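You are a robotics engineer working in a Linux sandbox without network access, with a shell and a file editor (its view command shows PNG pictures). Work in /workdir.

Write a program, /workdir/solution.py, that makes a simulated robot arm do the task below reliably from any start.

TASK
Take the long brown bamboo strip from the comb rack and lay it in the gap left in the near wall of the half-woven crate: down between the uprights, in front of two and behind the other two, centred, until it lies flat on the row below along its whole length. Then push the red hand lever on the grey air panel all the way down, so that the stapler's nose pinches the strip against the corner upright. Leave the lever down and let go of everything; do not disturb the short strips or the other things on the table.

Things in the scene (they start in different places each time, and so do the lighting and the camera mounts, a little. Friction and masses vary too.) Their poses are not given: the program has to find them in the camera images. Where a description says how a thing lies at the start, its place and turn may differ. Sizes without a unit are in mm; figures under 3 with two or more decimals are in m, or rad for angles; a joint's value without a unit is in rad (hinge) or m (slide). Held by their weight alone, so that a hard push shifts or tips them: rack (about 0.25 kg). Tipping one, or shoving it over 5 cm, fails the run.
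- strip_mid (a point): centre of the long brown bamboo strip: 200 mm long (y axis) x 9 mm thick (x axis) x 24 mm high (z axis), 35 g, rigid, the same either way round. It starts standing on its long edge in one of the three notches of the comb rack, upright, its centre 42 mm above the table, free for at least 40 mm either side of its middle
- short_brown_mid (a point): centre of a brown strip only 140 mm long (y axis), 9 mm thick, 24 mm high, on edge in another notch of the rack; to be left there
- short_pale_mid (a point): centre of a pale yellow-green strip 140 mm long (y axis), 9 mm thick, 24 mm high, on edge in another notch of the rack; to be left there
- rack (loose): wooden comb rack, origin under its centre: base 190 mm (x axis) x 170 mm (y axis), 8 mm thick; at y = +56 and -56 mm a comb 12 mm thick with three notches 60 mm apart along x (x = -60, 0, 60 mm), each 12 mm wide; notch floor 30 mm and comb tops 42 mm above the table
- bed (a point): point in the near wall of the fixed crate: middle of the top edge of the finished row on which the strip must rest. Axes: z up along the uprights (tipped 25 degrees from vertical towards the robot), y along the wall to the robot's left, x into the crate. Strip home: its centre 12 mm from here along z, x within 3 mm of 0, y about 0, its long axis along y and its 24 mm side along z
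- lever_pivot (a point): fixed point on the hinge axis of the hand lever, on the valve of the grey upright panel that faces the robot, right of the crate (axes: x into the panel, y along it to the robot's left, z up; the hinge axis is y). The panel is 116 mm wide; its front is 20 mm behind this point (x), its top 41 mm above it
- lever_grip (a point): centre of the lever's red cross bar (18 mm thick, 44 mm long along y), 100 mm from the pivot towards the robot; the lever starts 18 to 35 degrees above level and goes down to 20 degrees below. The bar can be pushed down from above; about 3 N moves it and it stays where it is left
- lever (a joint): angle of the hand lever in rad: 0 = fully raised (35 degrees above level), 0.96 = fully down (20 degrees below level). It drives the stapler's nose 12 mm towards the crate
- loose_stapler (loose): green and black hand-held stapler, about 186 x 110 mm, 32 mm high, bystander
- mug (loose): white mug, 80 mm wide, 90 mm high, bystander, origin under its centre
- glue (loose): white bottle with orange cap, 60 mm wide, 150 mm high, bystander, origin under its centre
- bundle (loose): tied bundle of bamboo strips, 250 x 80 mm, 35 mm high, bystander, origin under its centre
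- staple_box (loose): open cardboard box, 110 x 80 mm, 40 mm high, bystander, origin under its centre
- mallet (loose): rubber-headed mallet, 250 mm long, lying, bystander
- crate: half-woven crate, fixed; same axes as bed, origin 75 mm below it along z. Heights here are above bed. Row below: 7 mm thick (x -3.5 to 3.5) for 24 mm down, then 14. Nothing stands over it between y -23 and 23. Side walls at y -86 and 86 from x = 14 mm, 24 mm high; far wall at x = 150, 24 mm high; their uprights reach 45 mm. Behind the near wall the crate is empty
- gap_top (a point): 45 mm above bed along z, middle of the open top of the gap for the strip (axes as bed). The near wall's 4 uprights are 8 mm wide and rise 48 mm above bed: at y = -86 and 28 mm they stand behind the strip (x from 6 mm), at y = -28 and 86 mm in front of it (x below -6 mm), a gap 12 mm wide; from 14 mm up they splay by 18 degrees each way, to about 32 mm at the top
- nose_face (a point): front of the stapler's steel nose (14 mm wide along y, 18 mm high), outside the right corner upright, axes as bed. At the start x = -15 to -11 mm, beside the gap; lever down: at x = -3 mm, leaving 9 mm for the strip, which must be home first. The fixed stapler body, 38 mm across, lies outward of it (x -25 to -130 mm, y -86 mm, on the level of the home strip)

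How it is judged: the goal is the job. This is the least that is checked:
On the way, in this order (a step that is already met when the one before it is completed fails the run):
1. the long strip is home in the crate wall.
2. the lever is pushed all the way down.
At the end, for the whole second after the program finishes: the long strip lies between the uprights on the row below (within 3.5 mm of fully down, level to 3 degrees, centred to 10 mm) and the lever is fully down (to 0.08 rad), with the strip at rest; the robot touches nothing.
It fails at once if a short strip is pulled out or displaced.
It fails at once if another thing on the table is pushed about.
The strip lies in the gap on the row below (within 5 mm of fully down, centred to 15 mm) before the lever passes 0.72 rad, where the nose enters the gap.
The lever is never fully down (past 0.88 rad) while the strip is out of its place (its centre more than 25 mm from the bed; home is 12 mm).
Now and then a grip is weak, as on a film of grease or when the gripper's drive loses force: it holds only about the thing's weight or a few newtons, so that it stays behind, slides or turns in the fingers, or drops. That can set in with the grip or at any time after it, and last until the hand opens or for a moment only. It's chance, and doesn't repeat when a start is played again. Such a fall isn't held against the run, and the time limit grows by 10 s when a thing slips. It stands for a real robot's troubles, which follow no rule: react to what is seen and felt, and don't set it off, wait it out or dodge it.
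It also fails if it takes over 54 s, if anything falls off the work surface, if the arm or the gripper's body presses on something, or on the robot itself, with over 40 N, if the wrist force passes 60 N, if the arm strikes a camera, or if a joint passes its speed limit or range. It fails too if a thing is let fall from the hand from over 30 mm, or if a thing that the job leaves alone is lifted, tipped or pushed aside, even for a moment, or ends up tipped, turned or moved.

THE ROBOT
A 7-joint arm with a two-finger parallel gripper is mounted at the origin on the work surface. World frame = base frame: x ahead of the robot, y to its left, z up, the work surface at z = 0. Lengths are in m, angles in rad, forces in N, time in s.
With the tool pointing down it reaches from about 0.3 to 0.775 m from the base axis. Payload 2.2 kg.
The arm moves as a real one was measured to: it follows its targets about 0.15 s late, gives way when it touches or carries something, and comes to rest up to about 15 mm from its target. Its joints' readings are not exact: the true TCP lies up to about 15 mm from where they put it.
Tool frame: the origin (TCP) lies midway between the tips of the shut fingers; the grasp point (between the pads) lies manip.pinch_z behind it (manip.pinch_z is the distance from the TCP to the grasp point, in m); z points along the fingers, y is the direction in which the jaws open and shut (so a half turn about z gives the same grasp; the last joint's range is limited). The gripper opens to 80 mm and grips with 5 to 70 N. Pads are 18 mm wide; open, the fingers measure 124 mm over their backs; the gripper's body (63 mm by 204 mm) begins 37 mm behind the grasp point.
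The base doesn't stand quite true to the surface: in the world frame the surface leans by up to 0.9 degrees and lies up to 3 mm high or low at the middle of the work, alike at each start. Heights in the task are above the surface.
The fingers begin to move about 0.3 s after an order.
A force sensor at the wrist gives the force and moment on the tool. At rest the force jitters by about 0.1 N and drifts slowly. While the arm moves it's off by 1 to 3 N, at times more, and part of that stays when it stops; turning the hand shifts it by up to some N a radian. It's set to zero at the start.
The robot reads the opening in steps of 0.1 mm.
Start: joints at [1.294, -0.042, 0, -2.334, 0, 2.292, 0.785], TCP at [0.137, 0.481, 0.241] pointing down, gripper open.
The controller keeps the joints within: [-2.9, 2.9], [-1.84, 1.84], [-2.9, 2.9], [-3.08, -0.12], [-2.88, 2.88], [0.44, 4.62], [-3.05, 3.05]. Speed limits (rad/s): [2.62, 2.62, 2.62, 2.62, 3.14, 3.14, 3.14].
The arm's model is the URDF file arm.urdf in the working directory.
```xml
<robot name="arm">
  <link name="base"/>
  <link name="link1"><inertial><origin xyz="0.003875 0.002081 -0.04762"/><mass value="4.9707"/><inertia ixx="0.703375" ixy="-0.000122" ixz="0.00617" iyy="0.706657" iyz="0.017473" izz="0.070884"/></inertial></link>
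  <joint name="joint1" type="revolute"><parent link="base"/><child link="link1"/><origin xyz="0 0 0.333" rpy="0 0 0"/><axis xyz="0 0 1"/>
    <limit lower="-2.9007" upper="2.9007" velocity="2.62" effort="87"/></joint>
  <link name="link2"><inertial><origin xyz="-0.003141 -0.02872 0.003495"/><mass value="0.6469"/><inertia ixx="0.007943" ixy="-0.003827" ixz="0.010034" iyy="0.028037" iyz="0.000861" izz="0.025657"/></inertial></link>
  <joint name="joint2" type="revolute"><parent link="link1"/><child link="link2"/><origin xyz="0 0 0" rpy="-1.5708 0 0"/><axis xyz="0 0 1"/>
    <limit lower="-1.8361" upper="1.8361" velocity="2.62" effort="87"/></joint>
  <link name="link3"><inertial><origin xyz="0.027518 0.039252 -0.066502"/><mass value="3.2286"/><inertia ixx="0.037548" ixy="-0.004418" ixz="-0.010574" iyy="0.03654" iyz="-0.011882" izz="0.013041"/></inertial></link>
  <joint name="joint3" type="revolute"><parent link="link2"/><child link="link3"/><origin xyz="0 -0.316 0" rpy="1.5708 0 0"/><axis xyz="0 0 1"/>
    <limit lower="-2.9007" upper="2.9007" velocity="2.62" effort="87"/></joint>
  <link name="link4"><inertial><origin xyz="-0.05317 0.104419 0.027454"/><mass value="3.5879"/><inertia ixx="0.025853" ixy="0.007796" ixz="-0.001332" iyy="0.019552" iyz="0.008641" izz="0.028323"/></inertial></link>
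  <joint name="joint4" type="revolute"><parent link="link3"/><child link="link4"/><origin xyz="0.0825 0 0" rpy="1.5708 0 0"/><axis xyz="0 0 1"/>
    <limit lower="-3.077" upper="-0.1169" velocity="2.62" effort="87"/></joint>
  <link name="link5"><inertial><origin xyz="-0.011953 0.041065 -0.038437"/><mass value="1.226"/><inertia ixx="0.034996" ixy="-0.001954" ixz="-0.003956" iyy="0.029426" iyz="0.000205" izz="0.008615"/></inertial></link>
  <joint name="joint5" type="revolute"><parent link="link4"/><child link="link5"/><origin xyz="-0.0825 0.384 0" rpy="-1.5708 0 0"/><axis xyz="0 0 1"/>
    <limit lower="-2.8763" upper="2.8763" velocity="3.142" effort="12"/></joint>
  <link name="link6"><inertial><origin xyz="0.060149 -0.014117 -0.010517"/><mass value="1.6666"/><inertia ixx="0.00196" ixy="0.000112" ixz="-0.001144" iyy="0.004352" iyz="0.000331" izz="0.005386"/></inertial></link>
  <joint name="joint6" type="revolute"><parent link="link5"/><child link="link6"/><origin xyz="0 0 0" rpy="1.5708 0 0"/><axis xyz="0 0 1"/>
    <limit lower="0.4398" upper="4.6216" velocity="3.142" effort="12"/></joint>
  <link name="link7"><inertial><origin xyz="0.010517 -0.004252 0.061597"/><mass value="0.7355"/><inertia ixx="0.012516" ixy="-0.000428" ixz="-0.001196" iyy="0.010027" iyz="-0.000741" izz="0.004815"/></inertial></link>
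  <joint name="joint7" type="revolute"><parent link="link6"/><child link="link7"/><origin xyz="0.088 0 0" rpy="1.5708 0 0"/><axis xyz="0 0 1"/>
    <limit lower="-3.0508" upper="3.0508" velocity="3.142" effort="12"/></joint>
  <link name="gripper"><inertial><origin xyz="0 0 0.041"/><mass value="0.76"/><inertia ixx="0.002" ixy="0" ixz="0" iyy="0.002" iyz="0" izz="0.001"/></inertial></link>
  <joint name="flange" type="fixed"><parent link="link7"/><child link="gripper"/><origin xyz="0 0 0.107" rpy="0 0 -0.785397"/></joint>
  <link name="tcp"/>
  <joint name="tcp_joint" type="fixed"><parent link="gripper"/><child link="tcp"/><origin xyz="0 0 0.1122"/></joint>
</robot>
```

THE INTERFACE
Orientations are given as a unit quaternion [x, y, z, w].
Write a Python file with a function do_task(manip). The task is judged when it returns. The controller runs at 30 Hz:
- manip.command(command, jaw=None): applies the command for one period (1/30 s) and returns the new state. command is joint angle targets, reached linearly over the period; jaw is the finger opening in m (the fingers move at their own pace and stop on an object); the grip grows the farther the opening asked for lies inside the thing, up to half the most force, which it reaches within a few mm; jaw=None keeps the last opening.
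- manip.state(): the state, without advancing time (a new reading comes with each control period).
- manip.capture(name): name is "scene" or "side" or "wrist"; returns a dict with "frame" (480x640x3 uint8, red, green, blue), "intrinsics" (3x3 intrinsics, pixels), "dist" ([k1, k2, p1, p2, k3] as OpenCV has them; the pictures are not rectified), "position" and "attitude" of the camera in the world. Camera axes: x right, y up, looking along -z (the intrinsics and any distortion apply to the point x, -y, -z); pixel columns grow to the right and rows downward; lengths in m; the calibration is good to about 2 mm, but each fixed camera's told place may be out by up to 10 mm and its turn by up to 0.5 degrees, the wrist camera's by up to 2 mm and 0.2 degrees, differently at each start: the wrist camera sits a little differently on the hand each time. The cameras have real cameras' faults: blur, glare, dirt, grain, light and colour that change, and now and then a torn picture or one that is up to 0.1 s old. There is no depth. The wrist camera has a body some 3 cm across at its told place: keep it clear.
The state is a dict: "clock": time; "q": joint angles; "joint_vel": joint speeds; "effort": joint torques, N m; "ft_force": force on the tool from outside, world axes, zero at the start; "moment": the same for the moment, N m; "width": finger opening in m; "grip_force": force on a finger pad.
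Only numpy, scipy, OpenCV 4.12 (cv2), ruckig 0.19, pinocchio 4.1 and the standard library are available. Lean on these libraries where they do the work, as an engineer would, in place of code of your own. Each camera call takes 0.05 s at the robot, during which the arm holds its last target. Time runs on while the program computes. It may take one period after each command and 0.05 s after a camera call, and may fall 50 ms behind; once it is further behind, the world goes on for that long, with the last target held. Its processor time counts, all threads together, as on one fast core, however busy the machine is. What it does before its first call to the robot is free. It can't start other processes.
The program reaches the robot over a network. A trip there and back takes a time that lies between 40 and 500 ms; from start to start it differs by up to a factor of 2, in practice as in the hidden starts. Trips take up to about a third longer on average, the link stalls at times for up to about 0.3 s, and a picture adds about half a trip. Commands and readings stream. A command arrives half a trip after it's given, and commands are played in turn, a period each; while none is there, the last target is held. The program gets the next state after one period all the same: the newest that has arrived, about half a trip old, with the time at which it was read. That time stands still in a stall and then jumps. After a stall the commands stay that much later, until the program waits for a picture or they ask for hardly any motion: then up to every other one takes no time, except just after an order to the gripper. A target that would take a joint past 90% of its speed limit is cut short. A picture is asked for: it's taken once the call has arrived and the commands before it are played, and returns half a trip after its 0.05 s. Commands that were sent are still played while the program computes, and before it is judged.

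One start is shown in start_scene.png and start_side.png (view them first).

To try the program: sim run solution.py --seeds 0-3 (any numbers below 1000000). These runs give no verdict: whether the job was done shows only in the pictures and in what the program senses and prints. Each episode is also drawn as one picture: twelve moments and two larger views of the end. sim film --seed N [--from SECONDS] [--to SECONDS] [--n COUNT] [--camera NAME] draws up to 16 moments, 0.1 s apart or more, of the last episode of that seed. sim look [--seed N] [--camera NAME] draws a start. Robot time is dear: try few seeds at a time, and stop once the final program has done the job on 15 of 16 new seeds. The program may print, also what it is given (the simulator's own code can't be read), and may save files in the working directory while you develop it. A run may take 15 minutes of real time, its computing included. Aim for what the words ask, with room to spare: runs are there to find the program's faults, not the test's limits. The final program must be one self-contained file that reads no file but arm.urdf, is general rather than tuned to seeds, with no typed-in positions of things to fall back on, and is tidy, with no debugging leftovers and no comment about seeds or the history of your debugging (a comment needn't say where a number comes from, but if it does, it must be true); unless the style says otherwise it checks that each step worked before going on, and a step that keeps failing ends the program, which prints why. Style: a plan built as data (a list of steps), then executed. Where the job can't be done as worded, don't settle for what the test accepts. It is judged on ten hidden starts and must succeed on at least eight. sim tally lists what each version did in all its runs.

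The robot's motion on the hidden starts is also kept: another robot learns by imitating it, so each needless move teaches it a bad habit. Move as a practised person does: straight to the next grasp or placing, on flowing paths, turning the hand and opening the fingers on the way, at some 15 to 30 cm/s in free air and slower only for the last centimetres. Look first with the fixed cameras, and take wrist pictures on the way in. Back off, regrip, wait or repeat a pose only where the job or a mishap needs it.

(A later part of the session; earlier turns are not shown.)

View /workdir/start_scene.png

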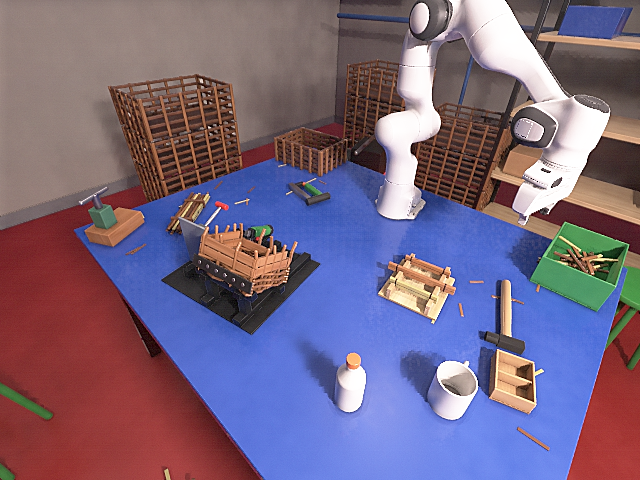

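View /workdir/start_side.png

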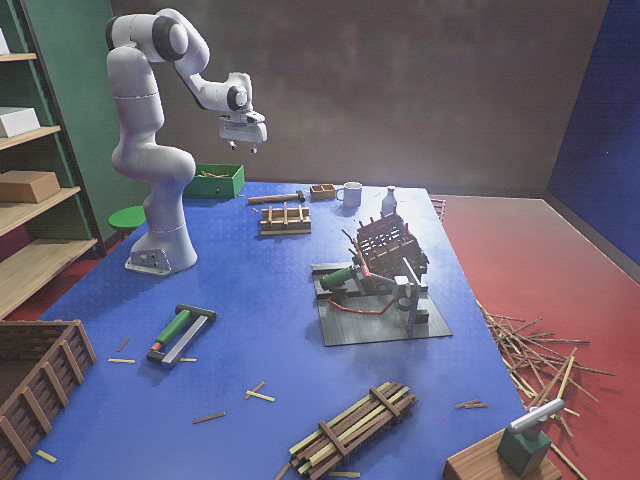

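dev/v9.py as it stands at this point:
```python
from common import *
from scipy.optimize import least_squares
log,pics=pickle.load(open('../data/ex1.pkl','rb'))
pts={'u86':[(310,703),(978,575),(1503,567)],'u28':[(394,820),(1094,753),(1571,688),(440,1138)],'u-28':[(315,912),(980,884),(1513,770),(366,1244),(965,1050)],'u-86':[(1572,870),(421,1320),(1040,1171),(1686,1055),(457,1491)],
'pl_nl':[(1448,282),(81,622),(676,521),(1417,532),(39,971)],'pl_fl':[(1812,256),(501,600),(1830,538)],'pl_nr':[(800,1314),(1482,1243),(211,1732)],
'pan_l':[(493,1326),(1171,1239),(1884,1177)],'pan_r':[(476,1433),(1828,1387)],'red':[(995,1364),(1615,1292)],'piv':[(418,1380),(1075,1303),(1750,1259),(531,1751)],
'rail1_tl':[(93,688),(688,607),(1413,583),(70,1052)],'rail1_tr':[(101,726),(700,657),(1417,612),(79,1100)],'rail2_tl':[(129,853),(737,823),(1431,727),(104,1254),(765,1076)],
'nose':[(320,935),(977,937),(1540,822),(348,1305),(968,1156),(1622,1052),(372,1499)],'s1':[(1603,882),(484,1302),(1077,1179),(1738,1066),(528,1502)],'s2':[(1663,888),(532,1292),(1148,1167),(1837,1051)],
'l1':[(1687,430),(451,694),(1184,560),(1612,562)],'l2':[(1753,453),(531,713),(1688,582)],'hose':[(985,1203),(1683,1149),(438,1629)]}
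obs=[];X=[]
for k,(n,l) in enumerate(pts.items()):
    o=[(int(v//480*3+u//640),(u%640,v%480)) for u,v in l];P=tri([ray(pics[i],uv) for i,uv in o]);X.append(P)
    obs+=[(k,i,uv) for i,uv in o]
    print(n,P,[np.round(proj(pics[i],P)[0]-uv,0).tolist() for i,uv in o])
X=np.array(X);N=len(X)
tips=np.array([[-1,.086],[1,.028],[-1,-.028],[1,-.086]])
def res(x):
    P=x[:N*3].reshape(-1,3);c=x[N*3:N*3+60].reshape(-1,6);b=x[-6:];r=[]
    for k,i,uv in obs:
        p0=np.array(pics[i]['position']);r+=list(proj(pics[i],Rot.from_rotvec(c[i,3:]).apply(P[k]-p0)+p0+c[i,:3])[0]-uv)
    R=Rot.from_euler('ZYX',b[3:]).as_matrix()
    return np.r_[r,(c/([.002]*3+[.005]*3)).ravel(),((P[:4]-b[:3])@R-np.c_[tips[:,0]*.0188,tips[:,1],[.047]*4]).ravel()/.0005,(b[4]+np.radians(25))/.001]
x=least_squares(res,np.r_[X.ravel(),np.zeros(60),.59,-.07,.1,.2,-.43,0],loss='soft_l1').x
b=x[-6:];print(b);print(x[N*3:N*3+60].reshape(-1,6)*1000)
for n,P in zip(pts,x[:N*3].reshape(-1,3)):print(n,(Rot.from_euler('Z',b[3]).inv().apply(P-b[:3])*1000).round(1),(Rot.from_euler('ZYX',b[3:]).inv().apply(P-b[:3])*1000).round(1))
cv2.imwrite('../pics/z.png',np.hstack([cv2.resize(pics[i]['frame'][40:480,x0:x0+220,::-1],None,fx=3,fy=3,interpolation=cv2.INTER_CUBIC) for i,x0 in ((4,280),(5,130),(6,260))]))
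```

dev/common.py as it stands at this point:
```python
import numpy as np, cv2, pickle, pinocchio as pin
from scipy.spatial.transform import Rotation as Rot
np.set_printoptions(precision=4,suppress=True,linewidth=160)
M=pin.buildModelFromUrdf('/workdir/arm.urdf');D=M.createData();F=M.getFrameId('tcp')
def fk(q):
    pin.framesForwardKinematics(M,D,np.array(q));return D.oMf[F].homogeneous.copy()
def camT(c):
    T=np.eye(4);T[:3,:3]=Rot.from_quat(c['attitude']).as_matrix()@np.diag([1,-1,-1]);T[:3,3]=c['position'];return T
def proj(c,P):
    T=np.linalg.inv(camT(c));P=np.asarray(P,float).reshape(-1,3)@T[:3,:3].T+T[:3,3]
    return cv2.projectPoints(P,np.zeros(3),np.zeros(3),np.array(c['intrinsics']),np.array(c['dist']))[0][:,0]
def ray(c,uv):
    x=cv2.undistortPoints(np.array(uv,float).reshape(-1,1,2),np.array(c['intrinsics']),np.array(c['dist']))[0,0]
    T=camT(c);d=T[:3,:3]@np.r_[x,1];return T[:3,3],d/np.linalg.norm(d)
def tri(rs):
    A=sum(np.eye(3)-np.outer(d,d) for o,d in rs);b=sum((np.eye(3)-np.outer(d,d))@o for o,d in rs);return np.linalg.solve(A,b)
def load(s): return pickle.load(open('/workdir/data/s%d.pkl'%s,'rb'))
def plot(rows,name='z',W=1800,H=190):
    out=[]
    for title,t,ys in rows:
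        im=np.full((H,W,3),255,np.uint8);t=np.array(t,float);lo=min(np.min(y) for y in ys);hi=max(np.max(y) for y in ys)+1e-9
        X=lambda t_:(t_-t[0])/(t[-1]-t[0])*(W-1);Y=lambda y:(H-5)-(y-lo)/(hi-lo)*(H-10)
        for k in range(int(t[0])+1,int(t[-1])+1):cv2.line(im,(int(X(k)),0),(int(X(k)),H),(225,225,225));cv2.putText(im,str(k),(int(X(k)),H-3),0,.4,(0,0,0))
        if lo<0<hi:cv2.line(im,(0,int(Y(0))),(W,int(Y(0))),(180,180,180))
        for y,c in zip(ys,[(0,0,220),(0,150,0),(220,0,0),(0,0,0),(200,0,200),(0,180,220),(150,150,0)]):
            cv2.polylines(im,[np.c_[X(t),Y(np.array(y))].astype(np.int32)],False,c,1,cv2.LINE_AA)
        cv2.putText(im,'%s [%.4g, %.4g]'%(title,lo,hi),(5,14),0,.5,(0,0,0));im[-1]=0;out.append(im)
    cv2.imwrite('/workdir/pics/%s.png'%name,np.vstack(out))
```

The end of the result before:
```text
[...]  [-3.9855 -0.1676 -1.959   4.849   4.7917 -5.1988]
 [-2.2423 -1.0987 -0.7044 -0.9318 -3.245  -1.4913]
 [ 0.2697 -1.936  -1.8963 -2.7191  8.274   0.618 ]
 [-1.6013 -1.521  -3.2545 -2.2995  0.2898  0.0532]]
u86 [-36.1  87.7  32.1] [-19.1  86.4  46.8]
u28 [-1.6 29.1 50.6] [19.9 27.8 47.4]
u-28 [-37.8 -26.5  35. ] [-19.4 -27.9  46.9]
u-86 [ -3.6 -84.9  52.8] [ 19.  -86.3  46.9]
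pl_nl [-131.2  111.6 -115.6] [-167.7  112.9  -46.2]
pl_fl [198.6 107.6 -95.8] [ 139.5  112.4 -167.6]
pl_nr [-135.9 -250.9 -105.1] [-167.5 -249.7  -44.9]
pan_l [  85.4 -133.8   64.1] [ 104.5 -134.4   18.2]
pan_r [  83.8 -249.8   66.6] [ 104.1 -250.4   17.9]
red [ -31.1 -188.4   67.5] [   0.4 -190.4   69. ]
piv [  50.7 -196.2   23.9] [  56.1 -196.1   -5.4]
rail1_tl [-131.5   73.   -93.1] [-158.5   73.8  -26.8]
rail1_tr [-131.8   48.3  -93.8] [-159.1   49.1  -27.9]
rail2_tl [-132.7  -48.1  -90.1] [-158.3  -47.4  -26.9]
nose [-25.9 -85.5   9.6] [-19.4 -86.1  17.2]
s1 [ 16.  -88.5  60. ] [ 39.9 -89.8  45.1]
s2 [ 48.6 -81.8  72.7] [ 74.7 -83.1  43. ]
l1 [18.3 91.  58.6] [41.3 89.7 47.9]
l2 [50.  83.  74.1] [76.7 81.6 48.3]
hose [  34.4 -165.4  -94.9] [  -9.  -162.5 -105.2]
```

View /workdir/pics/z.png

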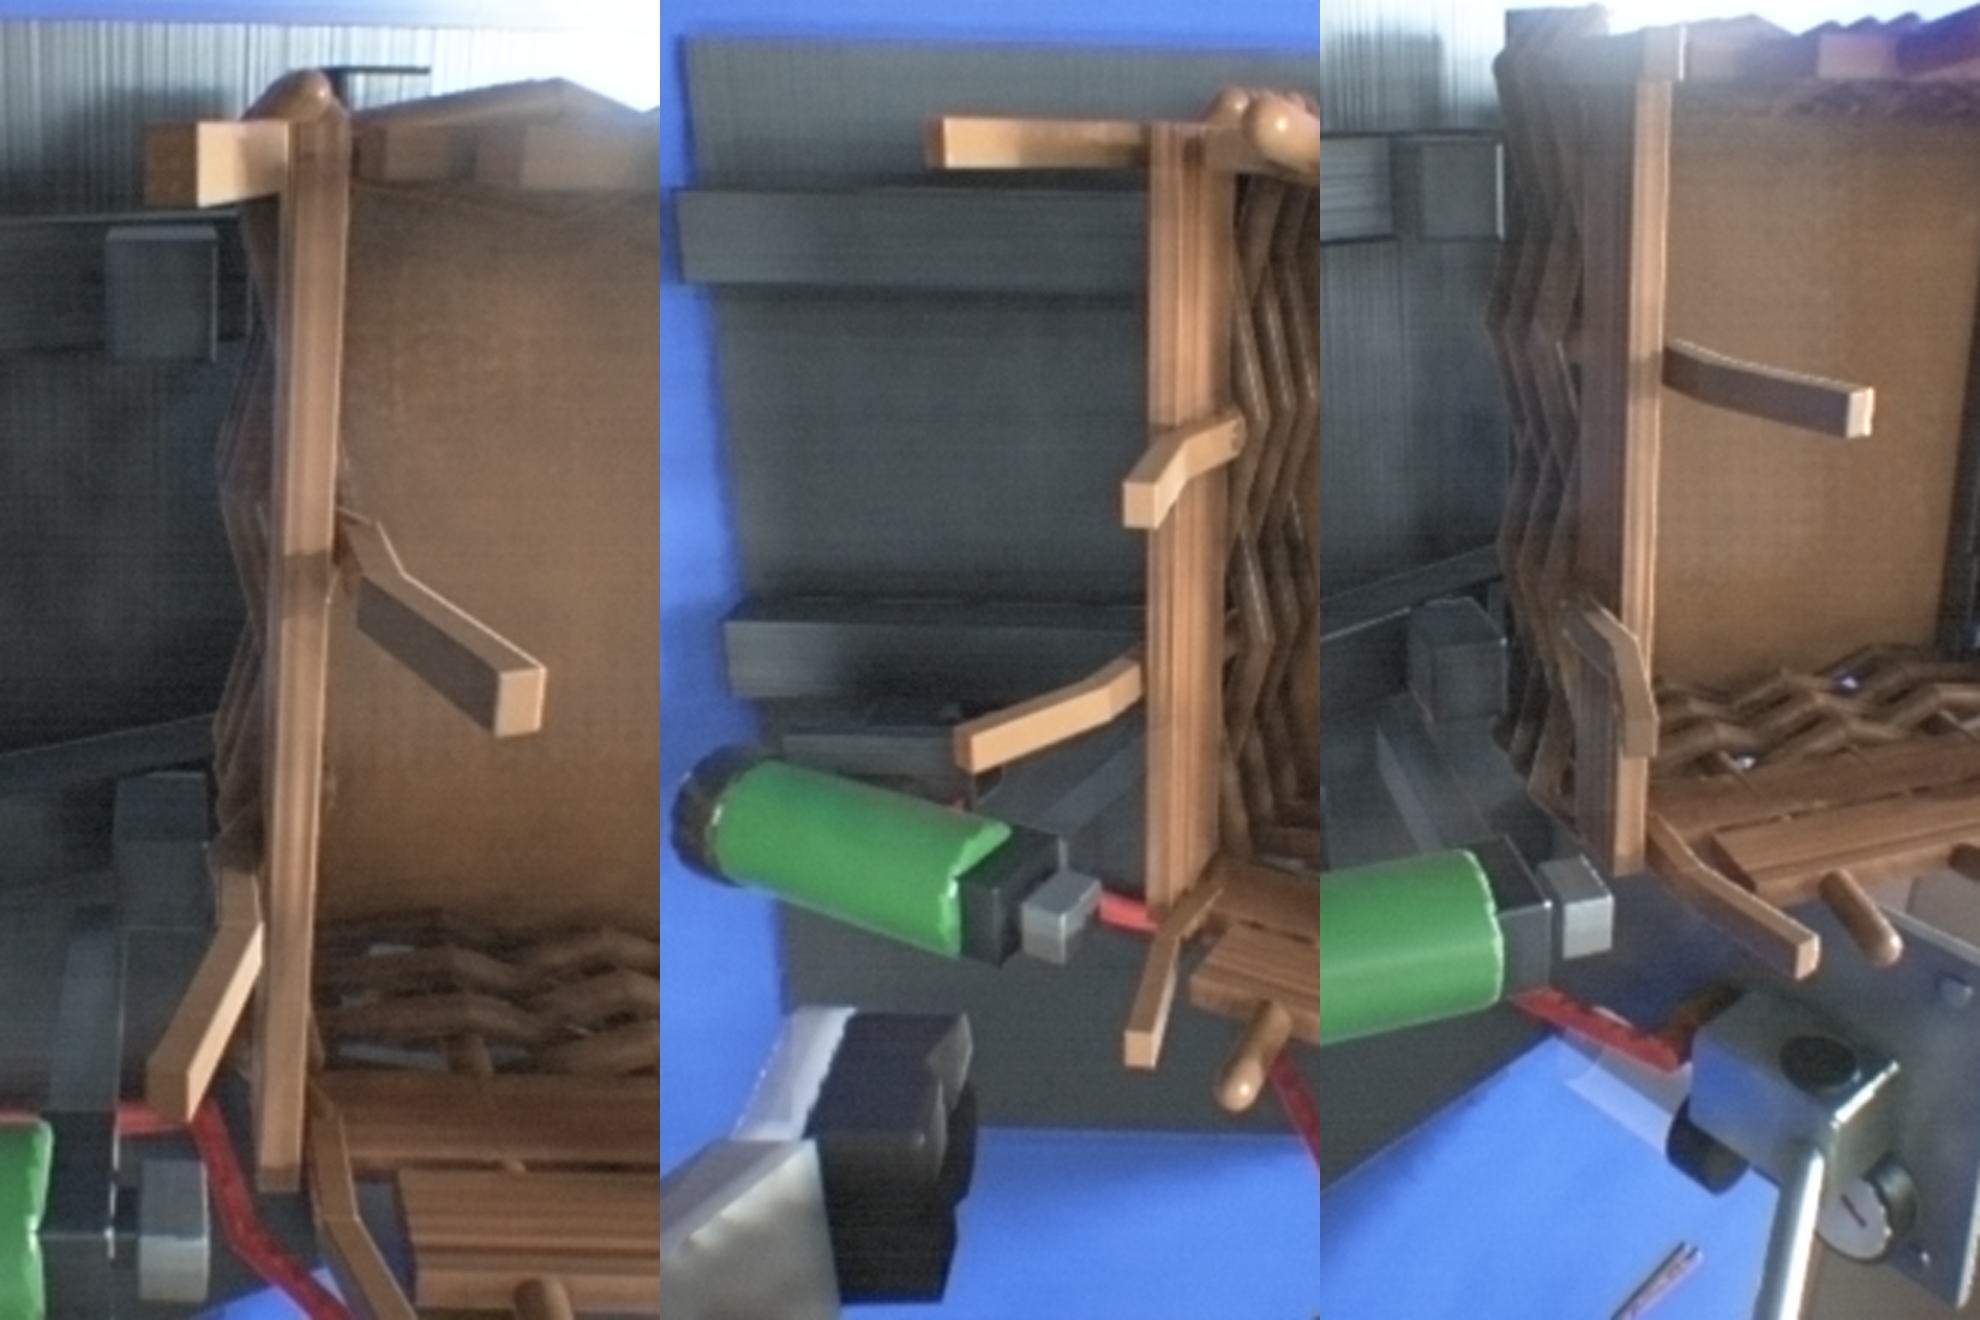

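```bash
cd /workdir/dev; cat > v10.py <<'E'
exec(open('v9.py').read().split("X=np.array(X)")[0].replace("    print(n,P","    0 and print(n,P"))
X=np.array(X);N=len(X);names=list(pts);I=names.index
obs=[o for o in obs if not(names[o[0]] in('s1','s2') and o[1]==6)]
B=np.eye(4);B[:3,:3]=Rot.from_euler('Z',.234).as_matrix();B[:3,3]=[.5953,-.088,.1142]
X=(X-B[:3,3])@B[:3,:3];Rt=Rot.from_euler('Y',-25,degrees=True).as_matrix()
tips=np.array([[-1,.086],[1,.028],[-1,-.028],[1,-.086]])
mount=np.linalg.inv(fk(pics[0]['s']['q']))@camT(pics[0])
def res(x,mode):
    P=x[:N*3].reshape(-1,3);c=x[N*3:N*3+60].reshape(-1,6);dq=x[-16:-9];dm=x[-9:-6];b=x[-6:];r=[]
    W=B@pin.exp6(b).homogeneous
    Ts=[np.linalg.inv(fk(p['s']['q']+dq)@mount@pin.exp6(c[i]+np.r_[dm,0,0,0]).homogeneous)@W for i,p in enumerate(pics)]
    for k,i,uv in obs:
        Q=Ts[i][:3,:3]@P[k]+Ts[i][:3,3]
        r+=list(cv2.projectPoints(Q[None],np.zeros(3),np.zeros(3),np.array(pics[i]['intrinsics']),np.array(pics[i]['dist']))[0][0,0]-uv)
    con=[P[I('pl_nl')][2]-P[I('pl_fl')][2],P[I('pl_nl')][2]-P[I('pl_nr')][2],P[I('pl_nl')][0]-P[I('pl_nr')][0],P[I('pl_nl')][1]-P[I('pl_fl')][1],*(P[I('pan_l')]-P[I('pan_r')]-[0,.116,0]),P[I('rail1_tl')][2]-P[I('rail2_tl')][2]]
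    return np.r_[r,(c/(np.array([.002]*3+[.005]*3)*mode)).ravel(),(P[:4]@Rt-np.c_[tips[:,0]*.0198,tips[:,1],[.0475]*4]).ravel()/.0005,np.array(con)/.0003,dq/.015,dm/.002,b[3:5]/.01]
for mode in (5,.05):
    x=least_squares(res,np.r_[X.ravel(),np.zeros(76)],loss='soft_l1',args=(mode,),x_scale=1e-3).x
    print(mode,np.std(res(x,mode)[:2*len(obs)]),x[-16:]*1000)
    for n,P in zip(pts,x[:N*3].reshape(-1,3)):print(n,(P*1000).round(1),(P@Rt*1000).round(1))
E
python3 v10.py
```

```text
5 1.476342611874966 [  0.0015  17.4047   0.691  -15.6001   1.9945  -8.5136   1.042    0.0221  -0.0434   0.1096 -11.2187   7.894  -18.3938  -1.0057  -6.9918 -12.4576]
u86 [-37.9  86.1  34.6] [-19.7  86.1  47.4]
u28 [-2.2 28.1 51.3] [19.7 28.1 47.4]
u-28 [-37.9 -28.   35.1] [-19.5 -28.   47.8]
u-86 [ -2.3 -86.1  51.2] [ 19.5 -86.1  47.4]
pl_nl [-139.3  111.2 -105. ] [-170.7  111.2  -36.3]
pl_fl [ 190.3  111.1 -105. ] [ 128.1  111.1 -175.6]
pl_nr [-139.3 -250.  -105. ] [-170.6 -250.   -36.3]
pan_l [  87.2 -133.8   57.7] [ 103.5 -133.8   15.4]
pan_r [  87.3 -249.7   57.8] [ 103.5 -249.7   15.5]
red [ -28.1 -189.4   65.3] [   2.2 -189.4   71.1]
piv [  51.6 -195.2   18.4] [  54.5 -195.2   -5.1]
rail1_tl [-138.2   72.6  -84. ] [-160.8   72.6  -17.7]
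rail1_tr [-138.3   48.2  -85.1] [-161.3   48.2  -18.7]
rail2_tl [-138.   -47.8  -84. ] [-160.6  -47.8  -17.8]
nose [-26.5 -86.    8.5] [-20.4 -86.   18.9]
s1 [ 17.6 -89.7  57. ] [ 40.1 -89.7  44.2]
s2 [ 50.7 -82.9  68.1] [ 74.7 -82.9  40.3]
l1 [17.5 89.6 58.6] [40.7 89.6 45.7]
l2 [50.1 81.6 72. ] [75.8 81.6 44. ]
hose [  30.9 -163.  -102.5] [ -15.3 -163.  -105.9]
0.05 1.617830737407094 [  0.009   13.1377  15.7631   1.1896  20.2571 -20.628   -1.9686   0.7331   0.3071   0.168    0.8687  16.659   -8.2418  13.8262 -12.2706  -5.8521]
u86 [-38.1  86.3  34.7] [-19.8  86.3  47.5]
u28 [-2.1 28.1 51.4] [19.8 28.1 47.4]
u-28 [-37.9 -28.1  34.9] [-19.6 -28.1  47.7]
u-86 [ -2.3 -86.4  51.2] [ 19.6 -86.4  47.4]
pl_nl [-136.4  110.1 -102.9] [-167.1  110.1  -35.6]
pl_fl [ 192.1  110.2 -102.9] [ 130.6  110.2 -174.4]
pl_nr [-136.5 -249.1 -102.9] [-167.2 -249.1  -35.6]
pan_l [  86.8 -133.7   60.5] [ 104.2 -133.7   18.2]
pan_r [  86.8 -249.6   60.5] [ 104.2 -249.6   18.2]
red [ -28.2 -191.    64.8] [   1.8 -191.    70.7]
piv [  51.9 -195.8   20.2] [  55.6 -195.8   -3.6]
rail1_tl [-135.8   72.1  -83.4] [-158.4   72.1  -18.2]
rail1_tr [-135.9   48.1  -83.7] [-158.5   48.1  -18.4]
rail2_tl [-135.5  -47.9  -83.5] [-158.1  -47.9  -18.4]
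nose [-25.9 -86.4   8.8] [-19.7 -86.4  19. ]
s1 [ 17.9 -90.1  57.1] [ 40.3 -90.1  44.2]
s2 [ 51. -83.  69.] [ 75.4 -83.   40.9]
l1 [17.  90.1 59.1] [40.3 90.1 46.4]
l2 [49.5 82.3 72.6] [75.5 82.3 44.8]
hose [  31.4 -162.1  -94.9] [ -11.6 -162.1  -99.3]
```

```bash
cd /workdir/dev; cat > vis.py <<'E'
import itertools
from collections import namedtuple

import cv2
import numpy as np
import pinocchio as pin
from scipy.spatial.transform import Rotation

cv2.setNumThreads(1)

MM = 1e-3
DEG = np.pi / 180


class StepFailed(Exception):
    """A step did not have the effect it should have had."""


# --------------------------------------------------------------------------- geometry

def frame(x=0.0, y=0.0, z=0.0, roll=0.0, pitch=0.0, yaw=0.0):
    """Homogeneous transform from metres and radians."""
    pose = np.eye(4)
    pose[:3, :3] = pin.rpy.rpyToMatrix(float(roll), float(pitch), float(yaw))
    pose[:3, 3] = x, y, z
    return pose


def shift(x=0.0, y=0.0, z=0.0):
    """Translation given in millimetres."""
    return frame(x * MM, y * MM, z * MM)


def apply(pose, points):
    return np.asarray(points) @ pose[:3, :3].T + pose[:3, 3]


inv = np.linalg.inv


# --------------------------------------------------------------------------- shapes

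# Colours as (red - blue, red - green) contrasts, which change little with the light.
BLUE, GREY, BROWN, WOOD = (-.38, -.18), (-.03, -.02), (.27, .17), (.22, .05)
PALE, GREEN, RED = (.22, .0), (-.05, -.33), (.42, .45)

Box = namedtuple('Box', 'pose half colour sharp')  # sharp: its edges can be fitted
CORNERS = np.array(list(itertools.product((-1, 1), repeat=3)))


def box(xs, ys, zs, colour, within=np.eye(4), sharp=True):
    """Box from its extents in millimetres."""
    extent = np.array([xs, ys, zs], float)
    return Box(within @ shift(*extent.mean(1)), np.ptp(extent, axis=1) / 2 * MM, colour, sharp)


def placed(pose, boxes):
    return [b._replace(pose=pose @ b.pose) for b in boxes]


def strip_shape(length=200, colour=BROWN):
    return [box((-4.5, 4.5), (-length / 2, length / 2), (-12, 12), colour)]


STRIP = strip_shape()
STRIPS = {'long': STRIP, 'brown': strip_shape(140), 'pale': strip_shape(140, PALE)}
NOTCHES = [shift(x, 0, 42) for x in (-60, 0, 60)]
RACK = [box((-95, 95), (-85, 85), (0, 8), WOOD)]
for comb in ((-62, -50), (50, 62)):
    RACK.append(box((-95, 95), comb, (8, 30), WOOD, sharp=False))
    RACK += [box(xs, comb, (8, 42), WOOD) for xs in ((-95, -66), (-54, -6), (6, 54), (66, 95))]


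def rack_shape(order):
    """The rack with the named strips in its notches."""
    return RACK + [b for name, notch in zip(order, NOTCHES) for b in placed(notch, STRIPS[name])]


# The station is the plate with the crate, the stapler and the air panel on it.
# Its frame has the origin of the bed, and z vertical.
BED = frame(pitch=-25 * DEG)
BED_HEIGHT = 107 * MM
PIVOT = shift(61, -192, 18)
PANEL = [box((20, 26), (-58, 58), (-122, 41), GREY)]
STATION = [box((-138, 191), (-250, 111), (-107, -104), GREY),
           box((-138, 185), (48, 72), (-104, -84), GREY),
           box((-138, 185), (-72, -48), (-104, -84), GREY),
           box((-118, -40), (-104, -68), (-3, 27), GREEN, BED, False),
           box((-9, 155), (-92, 92), (-79, -73), BROWN, BED, False),
           box((-7, 7), (-90, 90), (-75, -24), BROWN, BED, False),
           box((146, 154), (-90, 90), (-75, 24), BROWN, BED, False),
           box((-3.5, 3.5), (-90, 90), (-24, 0), BROWN, BED)]
for wall in ((-90, -82), (82, 90)):
    STATION += [box((14, 150), wall, (0, 24), BROWN, BED, False),
                box((4, 150), wall, (-75, 0), BROWN, BED, False)]
for along, side in ((-86, 1), (-28, -1), (28, 1), (86, -1)):
    knee = BED @ shift(6 * side, along, 14)
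    STATION += [box((0, 6 * side), (-4, 4), (-26, 0), BROWN, knee),
                box((0, 6 * side), (-4, 4), (0, 36), BROWN, knee @ frame(pitch=18 * DEG * side))]


def blocked(eye, points, boxes):
    """Which points have a box between them and the eye?"""
    into = np.array([inv(b.pose) for b in boxes], np.float32)
    half = np.array([b.half for b in boxes], np.float32)[..., None] - 0.1 * MM
    start = (into[:, :3, :3] @ eye.astype(np.float32) + into[:, :3, 3])[..., None]
    step = into[:, :3, :3] @ (points - eye).T.astype(np.float32) + 1e-12
    low, high = (-half - start) / step, (half - start) / step
    enter, leave = np.minimum(low, high).max(1), np.maximum(low, high).min(1)
    return ((enter < leave) & (enter < 1) & (leave > 0)).any(0)


def edge_samples(boxes):
    """Points along the edges of the sharp boxes, and the edges' directions."""
    points, directions = [], []
    for b in (b for b in boxes if b.sharp):
        for axis in range(3):
            count = int(np.clip(b.half[axis] / (1.5 * MM), 1, 24))
            local = np.repeat(CORNERS[CORNERS[:, axis] > 0], count, 0).astype(float)
            local[:, axis] = np.tile((np.arange(count) + .5) * 2 / count - 1, 4)
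            points.append(apply(b.pose, local * b.half))
            directions.append(np.tile(b.pose[:3, axis], (len(local), 1)))
    return np.vstack(points), np.vstack(directions)


# --------------------------------------------------------------------------- vision

class View:
    """A rectified picture with the pose of its camera (x right, y down, z ahead)."""

    maps = {}

    def __init__(self, name, shot, hand=()):
        self.K = np.array(shot['intrinsics'], float)
        if name not in self.maps:
            self.maps[name] = cv2.initUndistortRectifyMap(
                self.K, np.array(shot['dist'], float), None, self.K, (640, 480), cv2.CV_16SC2)
        image = cv2.remap(shot['frame'], *self.maps[name], cv2.INTER_LINEAR,
                          borderMode=cv2.BORDER_REPLICATE)
        r, g, b = cv2.split(cv2.GaussianBlur(image.astype(np.float32), (5, 5), .9) + 8)
        self.colour = cv2.merge([(r - b) / (r + b), (r - g) / (r + g)])
        self.light = cv2.log(r + g + b + 40) * .3
        self.pose = frame(*shot['position'])
        self.pose[:3, :3] = Rotation.from_quat(shot['attitude']).as_matrix() * [1, -1, -1]
        self.eye = self.pose[:3, 3]
        self.matrix = self.K @ inv(self.pose)[:3]
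        self.hand = list(hand)  # boxes of the hand, which hide what lies behind them

    def project(self, points):
        p = apply(self.matrix, points)
        return p[..., :2] / np.maximum(p[..., 2:], .005)

    def at_height(self, pixels, z):
        """The points at height z that are seen at these pixels."""
        rays = np.insert(np.asarray(pixels, float), 2, 1, -1) @ inv(self.matrix[:, :3]).T
        return self.eye + rays * (z - self.eye[2]) / rays[..., 2:]

    def sees(self, points, boxes):
        inside = (abs(self.project(points) - (320, 240)) < (314, 234)).all(1)
        return inside & ~blocked(self.eye, points, boxes + self.hand)

    def outlines(self, boxes, pose=np.eye(4)):
        return self.project(apply(pose, [apply(b.pose, CORNERS * b.half) for b in boxes]))

    @staticmethod
    def paint(canvas, outlines, colours):
        for outline, colour in zip((outlines * 16).round().astype(np.int32), colours):
            cv2.fillConvexPoly(canvas, cv2.convexHull(outline), colour, cv2.LINE_8, 4)
        return canvas

    @staticmethod
    def sample(image, pixels):
        flat = pixels.reshape(len(pixels), -1, 2).astype(np.float32)
        values = cv2.remap(image, flat, None, cv2.INTER_LINEAR, borderMode=cv2.BORDER_REPLICATE)
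        return values.reshape(*pixels.shape[:-1], -1)

    def match(self, boxes, pose, reach, rounds, shrink=1):
        """Find a shape by its colours, within `reach` of a pose.

        Each round is a list of changes to try on the best pose so far; the sideways
        shift comes from template matching. Returns the correlation and the pose.
        """
        centre = pose[:3, 3]
        margin = int(reach * self.K[0, 0] / np.linalg.norm(centre - self.eye) / shrink) + 1
        image = cv2.resize(self.colour, None, fx=1 / shrink, fy=1 / shrink,
                           interpolation=cv2.INTER_AREA)

        def small(pixels):
            return (pixels + .5) / shrink - .5

        outline = small(self.outlines(boxes, pose)).reshape(-1, 2)
        size = np.array(image.shape[1::-1])
        low = np.clip(outline.min(0) - margin, 0, size - 8).astype(int)
        high = np.clip(outline.max(0) + margin, low + 8, size).astype(int)
        patch = image[low[1]:high[1], low[0]:high[0]].copy()
        if self.hand:
            self.paint(patch, small(self.outlines(self.hand)) - low,
                       itertools.repeat(cv2.mean(patch)))
        corners = np.array([apply(b.pose, CORNERS * b.half) for b in boxes])
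        table = np.full((*(high - low + 2 * margin)[::-1], 2), BLUE, np.float32)

        def attempt(trial):
            drawn = self.paint(table.copy(), small(self.project(apply(trial, corners))) - low + margin,
                               [b.colour for b in boxes])
            _, score, _, at = cv2.minMaxLoc(cv2.matchTemplate(drawn, patch, cv2.TM_CCOEFF_NORMED))
            pixel = self.project(trial[:3, 3]) + (margin - np.array(at)) * shrink
            trial[:3, 3] = self.at_height(pixel, trial[2, 3])
            return score, trial

        for changes in rounds:
            score, pose = max((attempt(pose @ c) for c in changes), key=lambda found: found[0])
        return score, pose

    def fit(self, boxes, pose, spread, others=(), radii=(10, 7, 4, 3)):
        """Pull a shape's edges onto the picture's edges.

        `spread` is how far the pose may be out along and about its own axes (mm, degrees).
        Returns the share of the visible edges that was found, and the pose.
        """
        points, directions = edge_samples(boxes)
        seen = self.sees(apply(pose, points), placed(pose, boxes) + list(others))
        points, directions = points[seen], directions[seen]
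        if len(points) < 12:
            return 0.0, pose
        stiffness = np.diag(1 / (np.array(spread) * np.repeat([MM, DEG], 3)) ** 2)
        prior, change = pose, np.zeros(6)
        nudges = [pin.exp6(1e-5 * axis).homogeneous for axis in np.eye(6)]
        for radius in radii:
            pixels = self.project(apply(pose, points))
            along = self.project(apply(pose, points + directions * MM)) - pixels
            along /= np.linalg.norm(along, axis=1, keepdims=True) + 1e-9
            across = along[:, ::-1] * (1, -1)
            offset, weight = self.nearest_edges(pixels, along, across, radius)
            slope = np.stack([((self.project(apply(pose @ n, points)) - pixels) * across).sum(1)
                              for n in nudges], 1) / 1e-5
            step = np.zeros(6)
            for scale in np.geomspace(radius / 2, max(radius / 6, .7), 5):
                w = .15 * weight / (1 + ((offset - slope @ step) / scale) ** 2)
                step = np.linalg.solve(slope.T * w @ slope + stiffness,
                                       slope.T * w @ offset - stiffness @ change)
            change += step
            pose = prior @ pin.exp6(change).homogeneous
        return np.mean((abs(offset - slope @ step) < 1.3) & (weight > .3)), pose

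    def nearest_edges(self, pixels, along, across, radius):
        """Distance in pixels to the best edge across each point, and how clear it is (0 to 1)."""
        steps = np.arange(-radius - 2, radius + 3)
        grid = (pixels[:, None, None] + across[:, None, None] * steps[:, None, None]
                + along[:, None, None] * np.array([-3, -1, 1, 3])[:, None])
        profile = np.concatenate([self.sample(self.colour, grid), self.sample(self.light, grid)],
                                 -1).mean(2)
        strength = np.linalg.norm(profile[:, 2:] - profile[:, :-2], axis=2)
        before, middle, after = strength[:, :-2], strength[:, 1:-1], strength[:, 2:]
        peaks = middle * (middle >= before) * (middle > after)
        best = np.argmax(np.sqrt(peaks) * np.exp(-(steps[2:-2] / radius) ** 2), 1)
        pick = np.arange(len(best)), best
        bend = np.minimum(before[pick] - 2 * middle[pick] + after[pick], -1e-6)
        between = np.clip((before[pick] - after[pick]) / (2 * bend), -.5, .5)
        return best - radius + between, peaks[pick] ** 2 / (peaks[pick] ** 2 + .025 ** 2)


def turns(*degrees):
    return [frame(yaw=d * DEG) for d in degrees]


def lifts(*millimetres):
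    return [shift(z=z) for z in millimetres]


def wooden_spots(view, z, count=3):
    """The places in reach, at height z, where most wood is seen."""
    x, y = np.meshgrid(np.arange(.2, .85, .01), np.arange(-.6, .6, .01))
    warm = view.sample(view.colour, view.project(np.dstack([x, y, np.full_like(x, z)])))[..., 0] > .08
    density = cv2.GaussianBlur(warm.astype(np.float32), (0, 0), 6)
    density[(np.hypot(x, y) < .3) | (np.hypot(x, y) > .85)] = 0
    peaks = np.flatnonzero(density == cv2.dilate(density, np.ones((11, 11))))
    return [(x.flat[i], y.flat[i]) for i in peaks[np.argsort(-density.flat[peaks])][:count]]


def best(candidates):
    return max(candidates, key=lambda found: found[0])


def spot_station(view):
    _, pose = best(view.match(STATION, frame(x - .06, y, BED_HEIGHT), .07,
                              [turns(-36, -18, 0, 18, 36)], shrink=4)
                   for x, y in wooden_spots(view, BED_HEIGHT + .03))
    _, pose = view.match(STATION, pose, .03, [turns(-10, -5, 0, 5, 10)], shrink=2)
    return view.match(STATION, pose, .015, [turns(-2.5, 0, 2.5), turns(-1, 0, 1)])


def spot_rack(view):
    shape = rack_shape(['brown'] * 3)
    _, pose = best(view.match(shape, frame(x, y), .05, [turns(*range(-75, 91, 15))], shrink=2)
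                   for x, y in wooden_spots(view, .025))
    _, pose = view.match(shape, pose, .02, [turns(-8, -4, 0, 4, 8)])
    quarter = -90 * np.sign(pose[1, 0] + 1e-9)
    _, pose, order = best((*view.match(rack_shape(order), pose, .02, [turns(0, quarter)]), order)
                          for order in itertools.permutations(STRIPS))
    return *view.match(rack_shape(order), pose, .02, [turns(-2, 0, 2)]), order
E
cat >> common.py <<'E'
def overlay(V,shot,view,boxes,scale=1,col=(0,255,0)):
    im=cv2.undistort(shot['frame'][...,::-1],view.K,np.array(shot['dist']));im=cv2.resize(im,None,fx=scale,fy=scale,interpolation=cv2.INTER_CUBIC)
    if boxes:
      p,_=V.edge_samples(boxes);p=p[view.sees(p,boxes)]
      for u in (view.project(p)+.5)*scale-.5: cv2.circle(im,tuple((u*16).astype(int)),8,col,-1,cv2.LINE_AA,4)
    return im
def show(T): return np.r_[T[:3,3]*1000,np.degrees(pin.rpy.matrixToRpy(T[:3,:3].copy()))].round(1)
def montage(ims,n,name='z'):
    ims=list(ims)+[ims[0]*0]*(-len(ims)%n);cv2.imwrite('/workdir/pics/%s.png'%name,np.vstack([np.hstack(ims[i:i+n]) for i in range(0,len(ims),n)]))
E
cat > t1.py <<'E'
from common import *
import vis as V,time
ims=[]
for s in range(20):
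    d=load(s);t=time.process_time();v=V.View('scene',d['scene']);a,S=V.spot_station(v);b,R,o=V.spot_rack(v)
    print(s,round(a,2),show(S),round(b,2),show(R),o,round(time.process_time()-t,2))
    ims.append(overlay(V,d['scene'],v,V.placed(S,V.STATION+V.placed(V.PIVOT,V.PANEL))+V.placed(R,V.rack_shape(o)),1.5)[270:570,210:720])
montage(ims,4)
E
OMP_NUM_THREADS=1 python3 t1.py
```

View /workdir/pics/z.png

```text
0 0.92 [614.2 -11.2 107.    0.    0.  -14.5] 0.84 [484.3 342.9   0.    0.   -0.    0. ] ('brown', 'pale', 'long') 0.09
1 0.8 [598.3 -68.  107.    0.   -0.   13. ] 0.92 [524.8 179.4   0.    0.   -0.    0. ] ('pale', 'long', 'brown') 0.09
2 0.85 [649.2 -34.8 107.    0.    0.  -12. ] 0.82 [571.7 362.3   0.    0.    0.  -21. ] ('long', 'pale', 'brown') 0.1
3 0.79 [586.5 -88.9 107.    0.   -0.    2.5] 0.89 [522.  167.6  -0.    0.    0.  -21. ] ('pale', 'long', 'brown') 0.08
4 0.88 [ 547.2 -208.1  107.     0.     0.   -12. ] 0.9 [356.8 248.9   0.    0.    0.  -23. ] ('long', 'brown', 'pale') 0.08
5 0.87 [628.  -99.7 107.    0.    0.   -6.5] 0.96 [408.5 129.    0.    0.    0.  -45. ] ('brown', 'long', 'pale') 0.08
6 0.9 [641.8 -41.7 107.    0.    0.   -3.5] 0.88 [567.5 338.4  -0.    0.   -0.   19. ] ('long', 'pale', 'brown') 0.09
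7 0.88 [ 579.7 -136.2  107.     0.     0.    -8. ] 0.97 [460.4 183.4   0.    0.    0.   -4. ] ('pale', 'long', 'brown') 0.08
8 0.82 [612.5  43.4 107.    0.   -0.    8.5] 0.85 [528.1 299.   -0.    0.    0.  -13. ] ('pale', 'long', 'brown') 0.09
9 0.89 [623.9 -58.1 107.    0.   -0.    7.5] 0.88 [425.3 294.4   0.    0.   -0.   30. ] ('brown', 'pale', 'long') 0.08
10 0.31 [ 446.4 -828.7  107.     0.     0.    -4.5] 0.85 [503.5 312.1   0.    0.   -0.   13. ] ('pale', 'long', 'brown') 0.07
11 0.85 [ 541.5 -192.3  107.     0.     0.   -14. ] 0.97 [475.6 172.4   0.    0.    0.  -49. ] ('brown', 'pale', 'long') 0.07
12 0.92 [596.6  21.8 107.    0.    0.   -9.5] 0.96 [389.5 350.5  -0.    0.   -0.   19. ] ('brown', 'long', 'pale') 0.08
13 0.89 [599.  -21.5 107.    0.    0.   -8. ] 0.96 [387.  235.9   0.    0.    0.  -21. ] ('long', 'pale', 'brown') 0.08
14 0.85 [637.5 -82.6 107.    0.   -0.   11. ] 0.96 [467.  160.2   0.    0.    0.  -13. ] ('pale', 'long', 'brown') 0.08
15 0.82 [577.2 -83.2 107.    0.    0.  -14. ] 0.9 [489.9 199.4  -0.    0.   -0.    6. ] ('pale', 'long', 'brown') 0.08
16 0.84 [563.1 -88.1 107.    0.    0.   -5. ] 0.89 [495.2 300.3  -0.    0.   -0.   34. ] ('brown', 'long', 'pale') 0.08
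17 0.86 [ 600.8 -213.   107.     0.     0.    -4. ] 0.94 [416.7 180.7  -0.    0.    0.   -4. ] ('pale', 'brown', 'long') 0.08
18 0.91 [617.6 -99.4 107.    0.    0.  -13. ] 0.91 [485.9 233.9   0.    0.    0.  -11. ] ('pale', 'long', 'brown') 0.09
19 0.89 [ 609.9 -132.5  107.     0.     0.   -12. ] 0.89 [493.2 262.2  -0.    0.    0.   -2. ] ('pale', 'brown', 'long') 0.08
```

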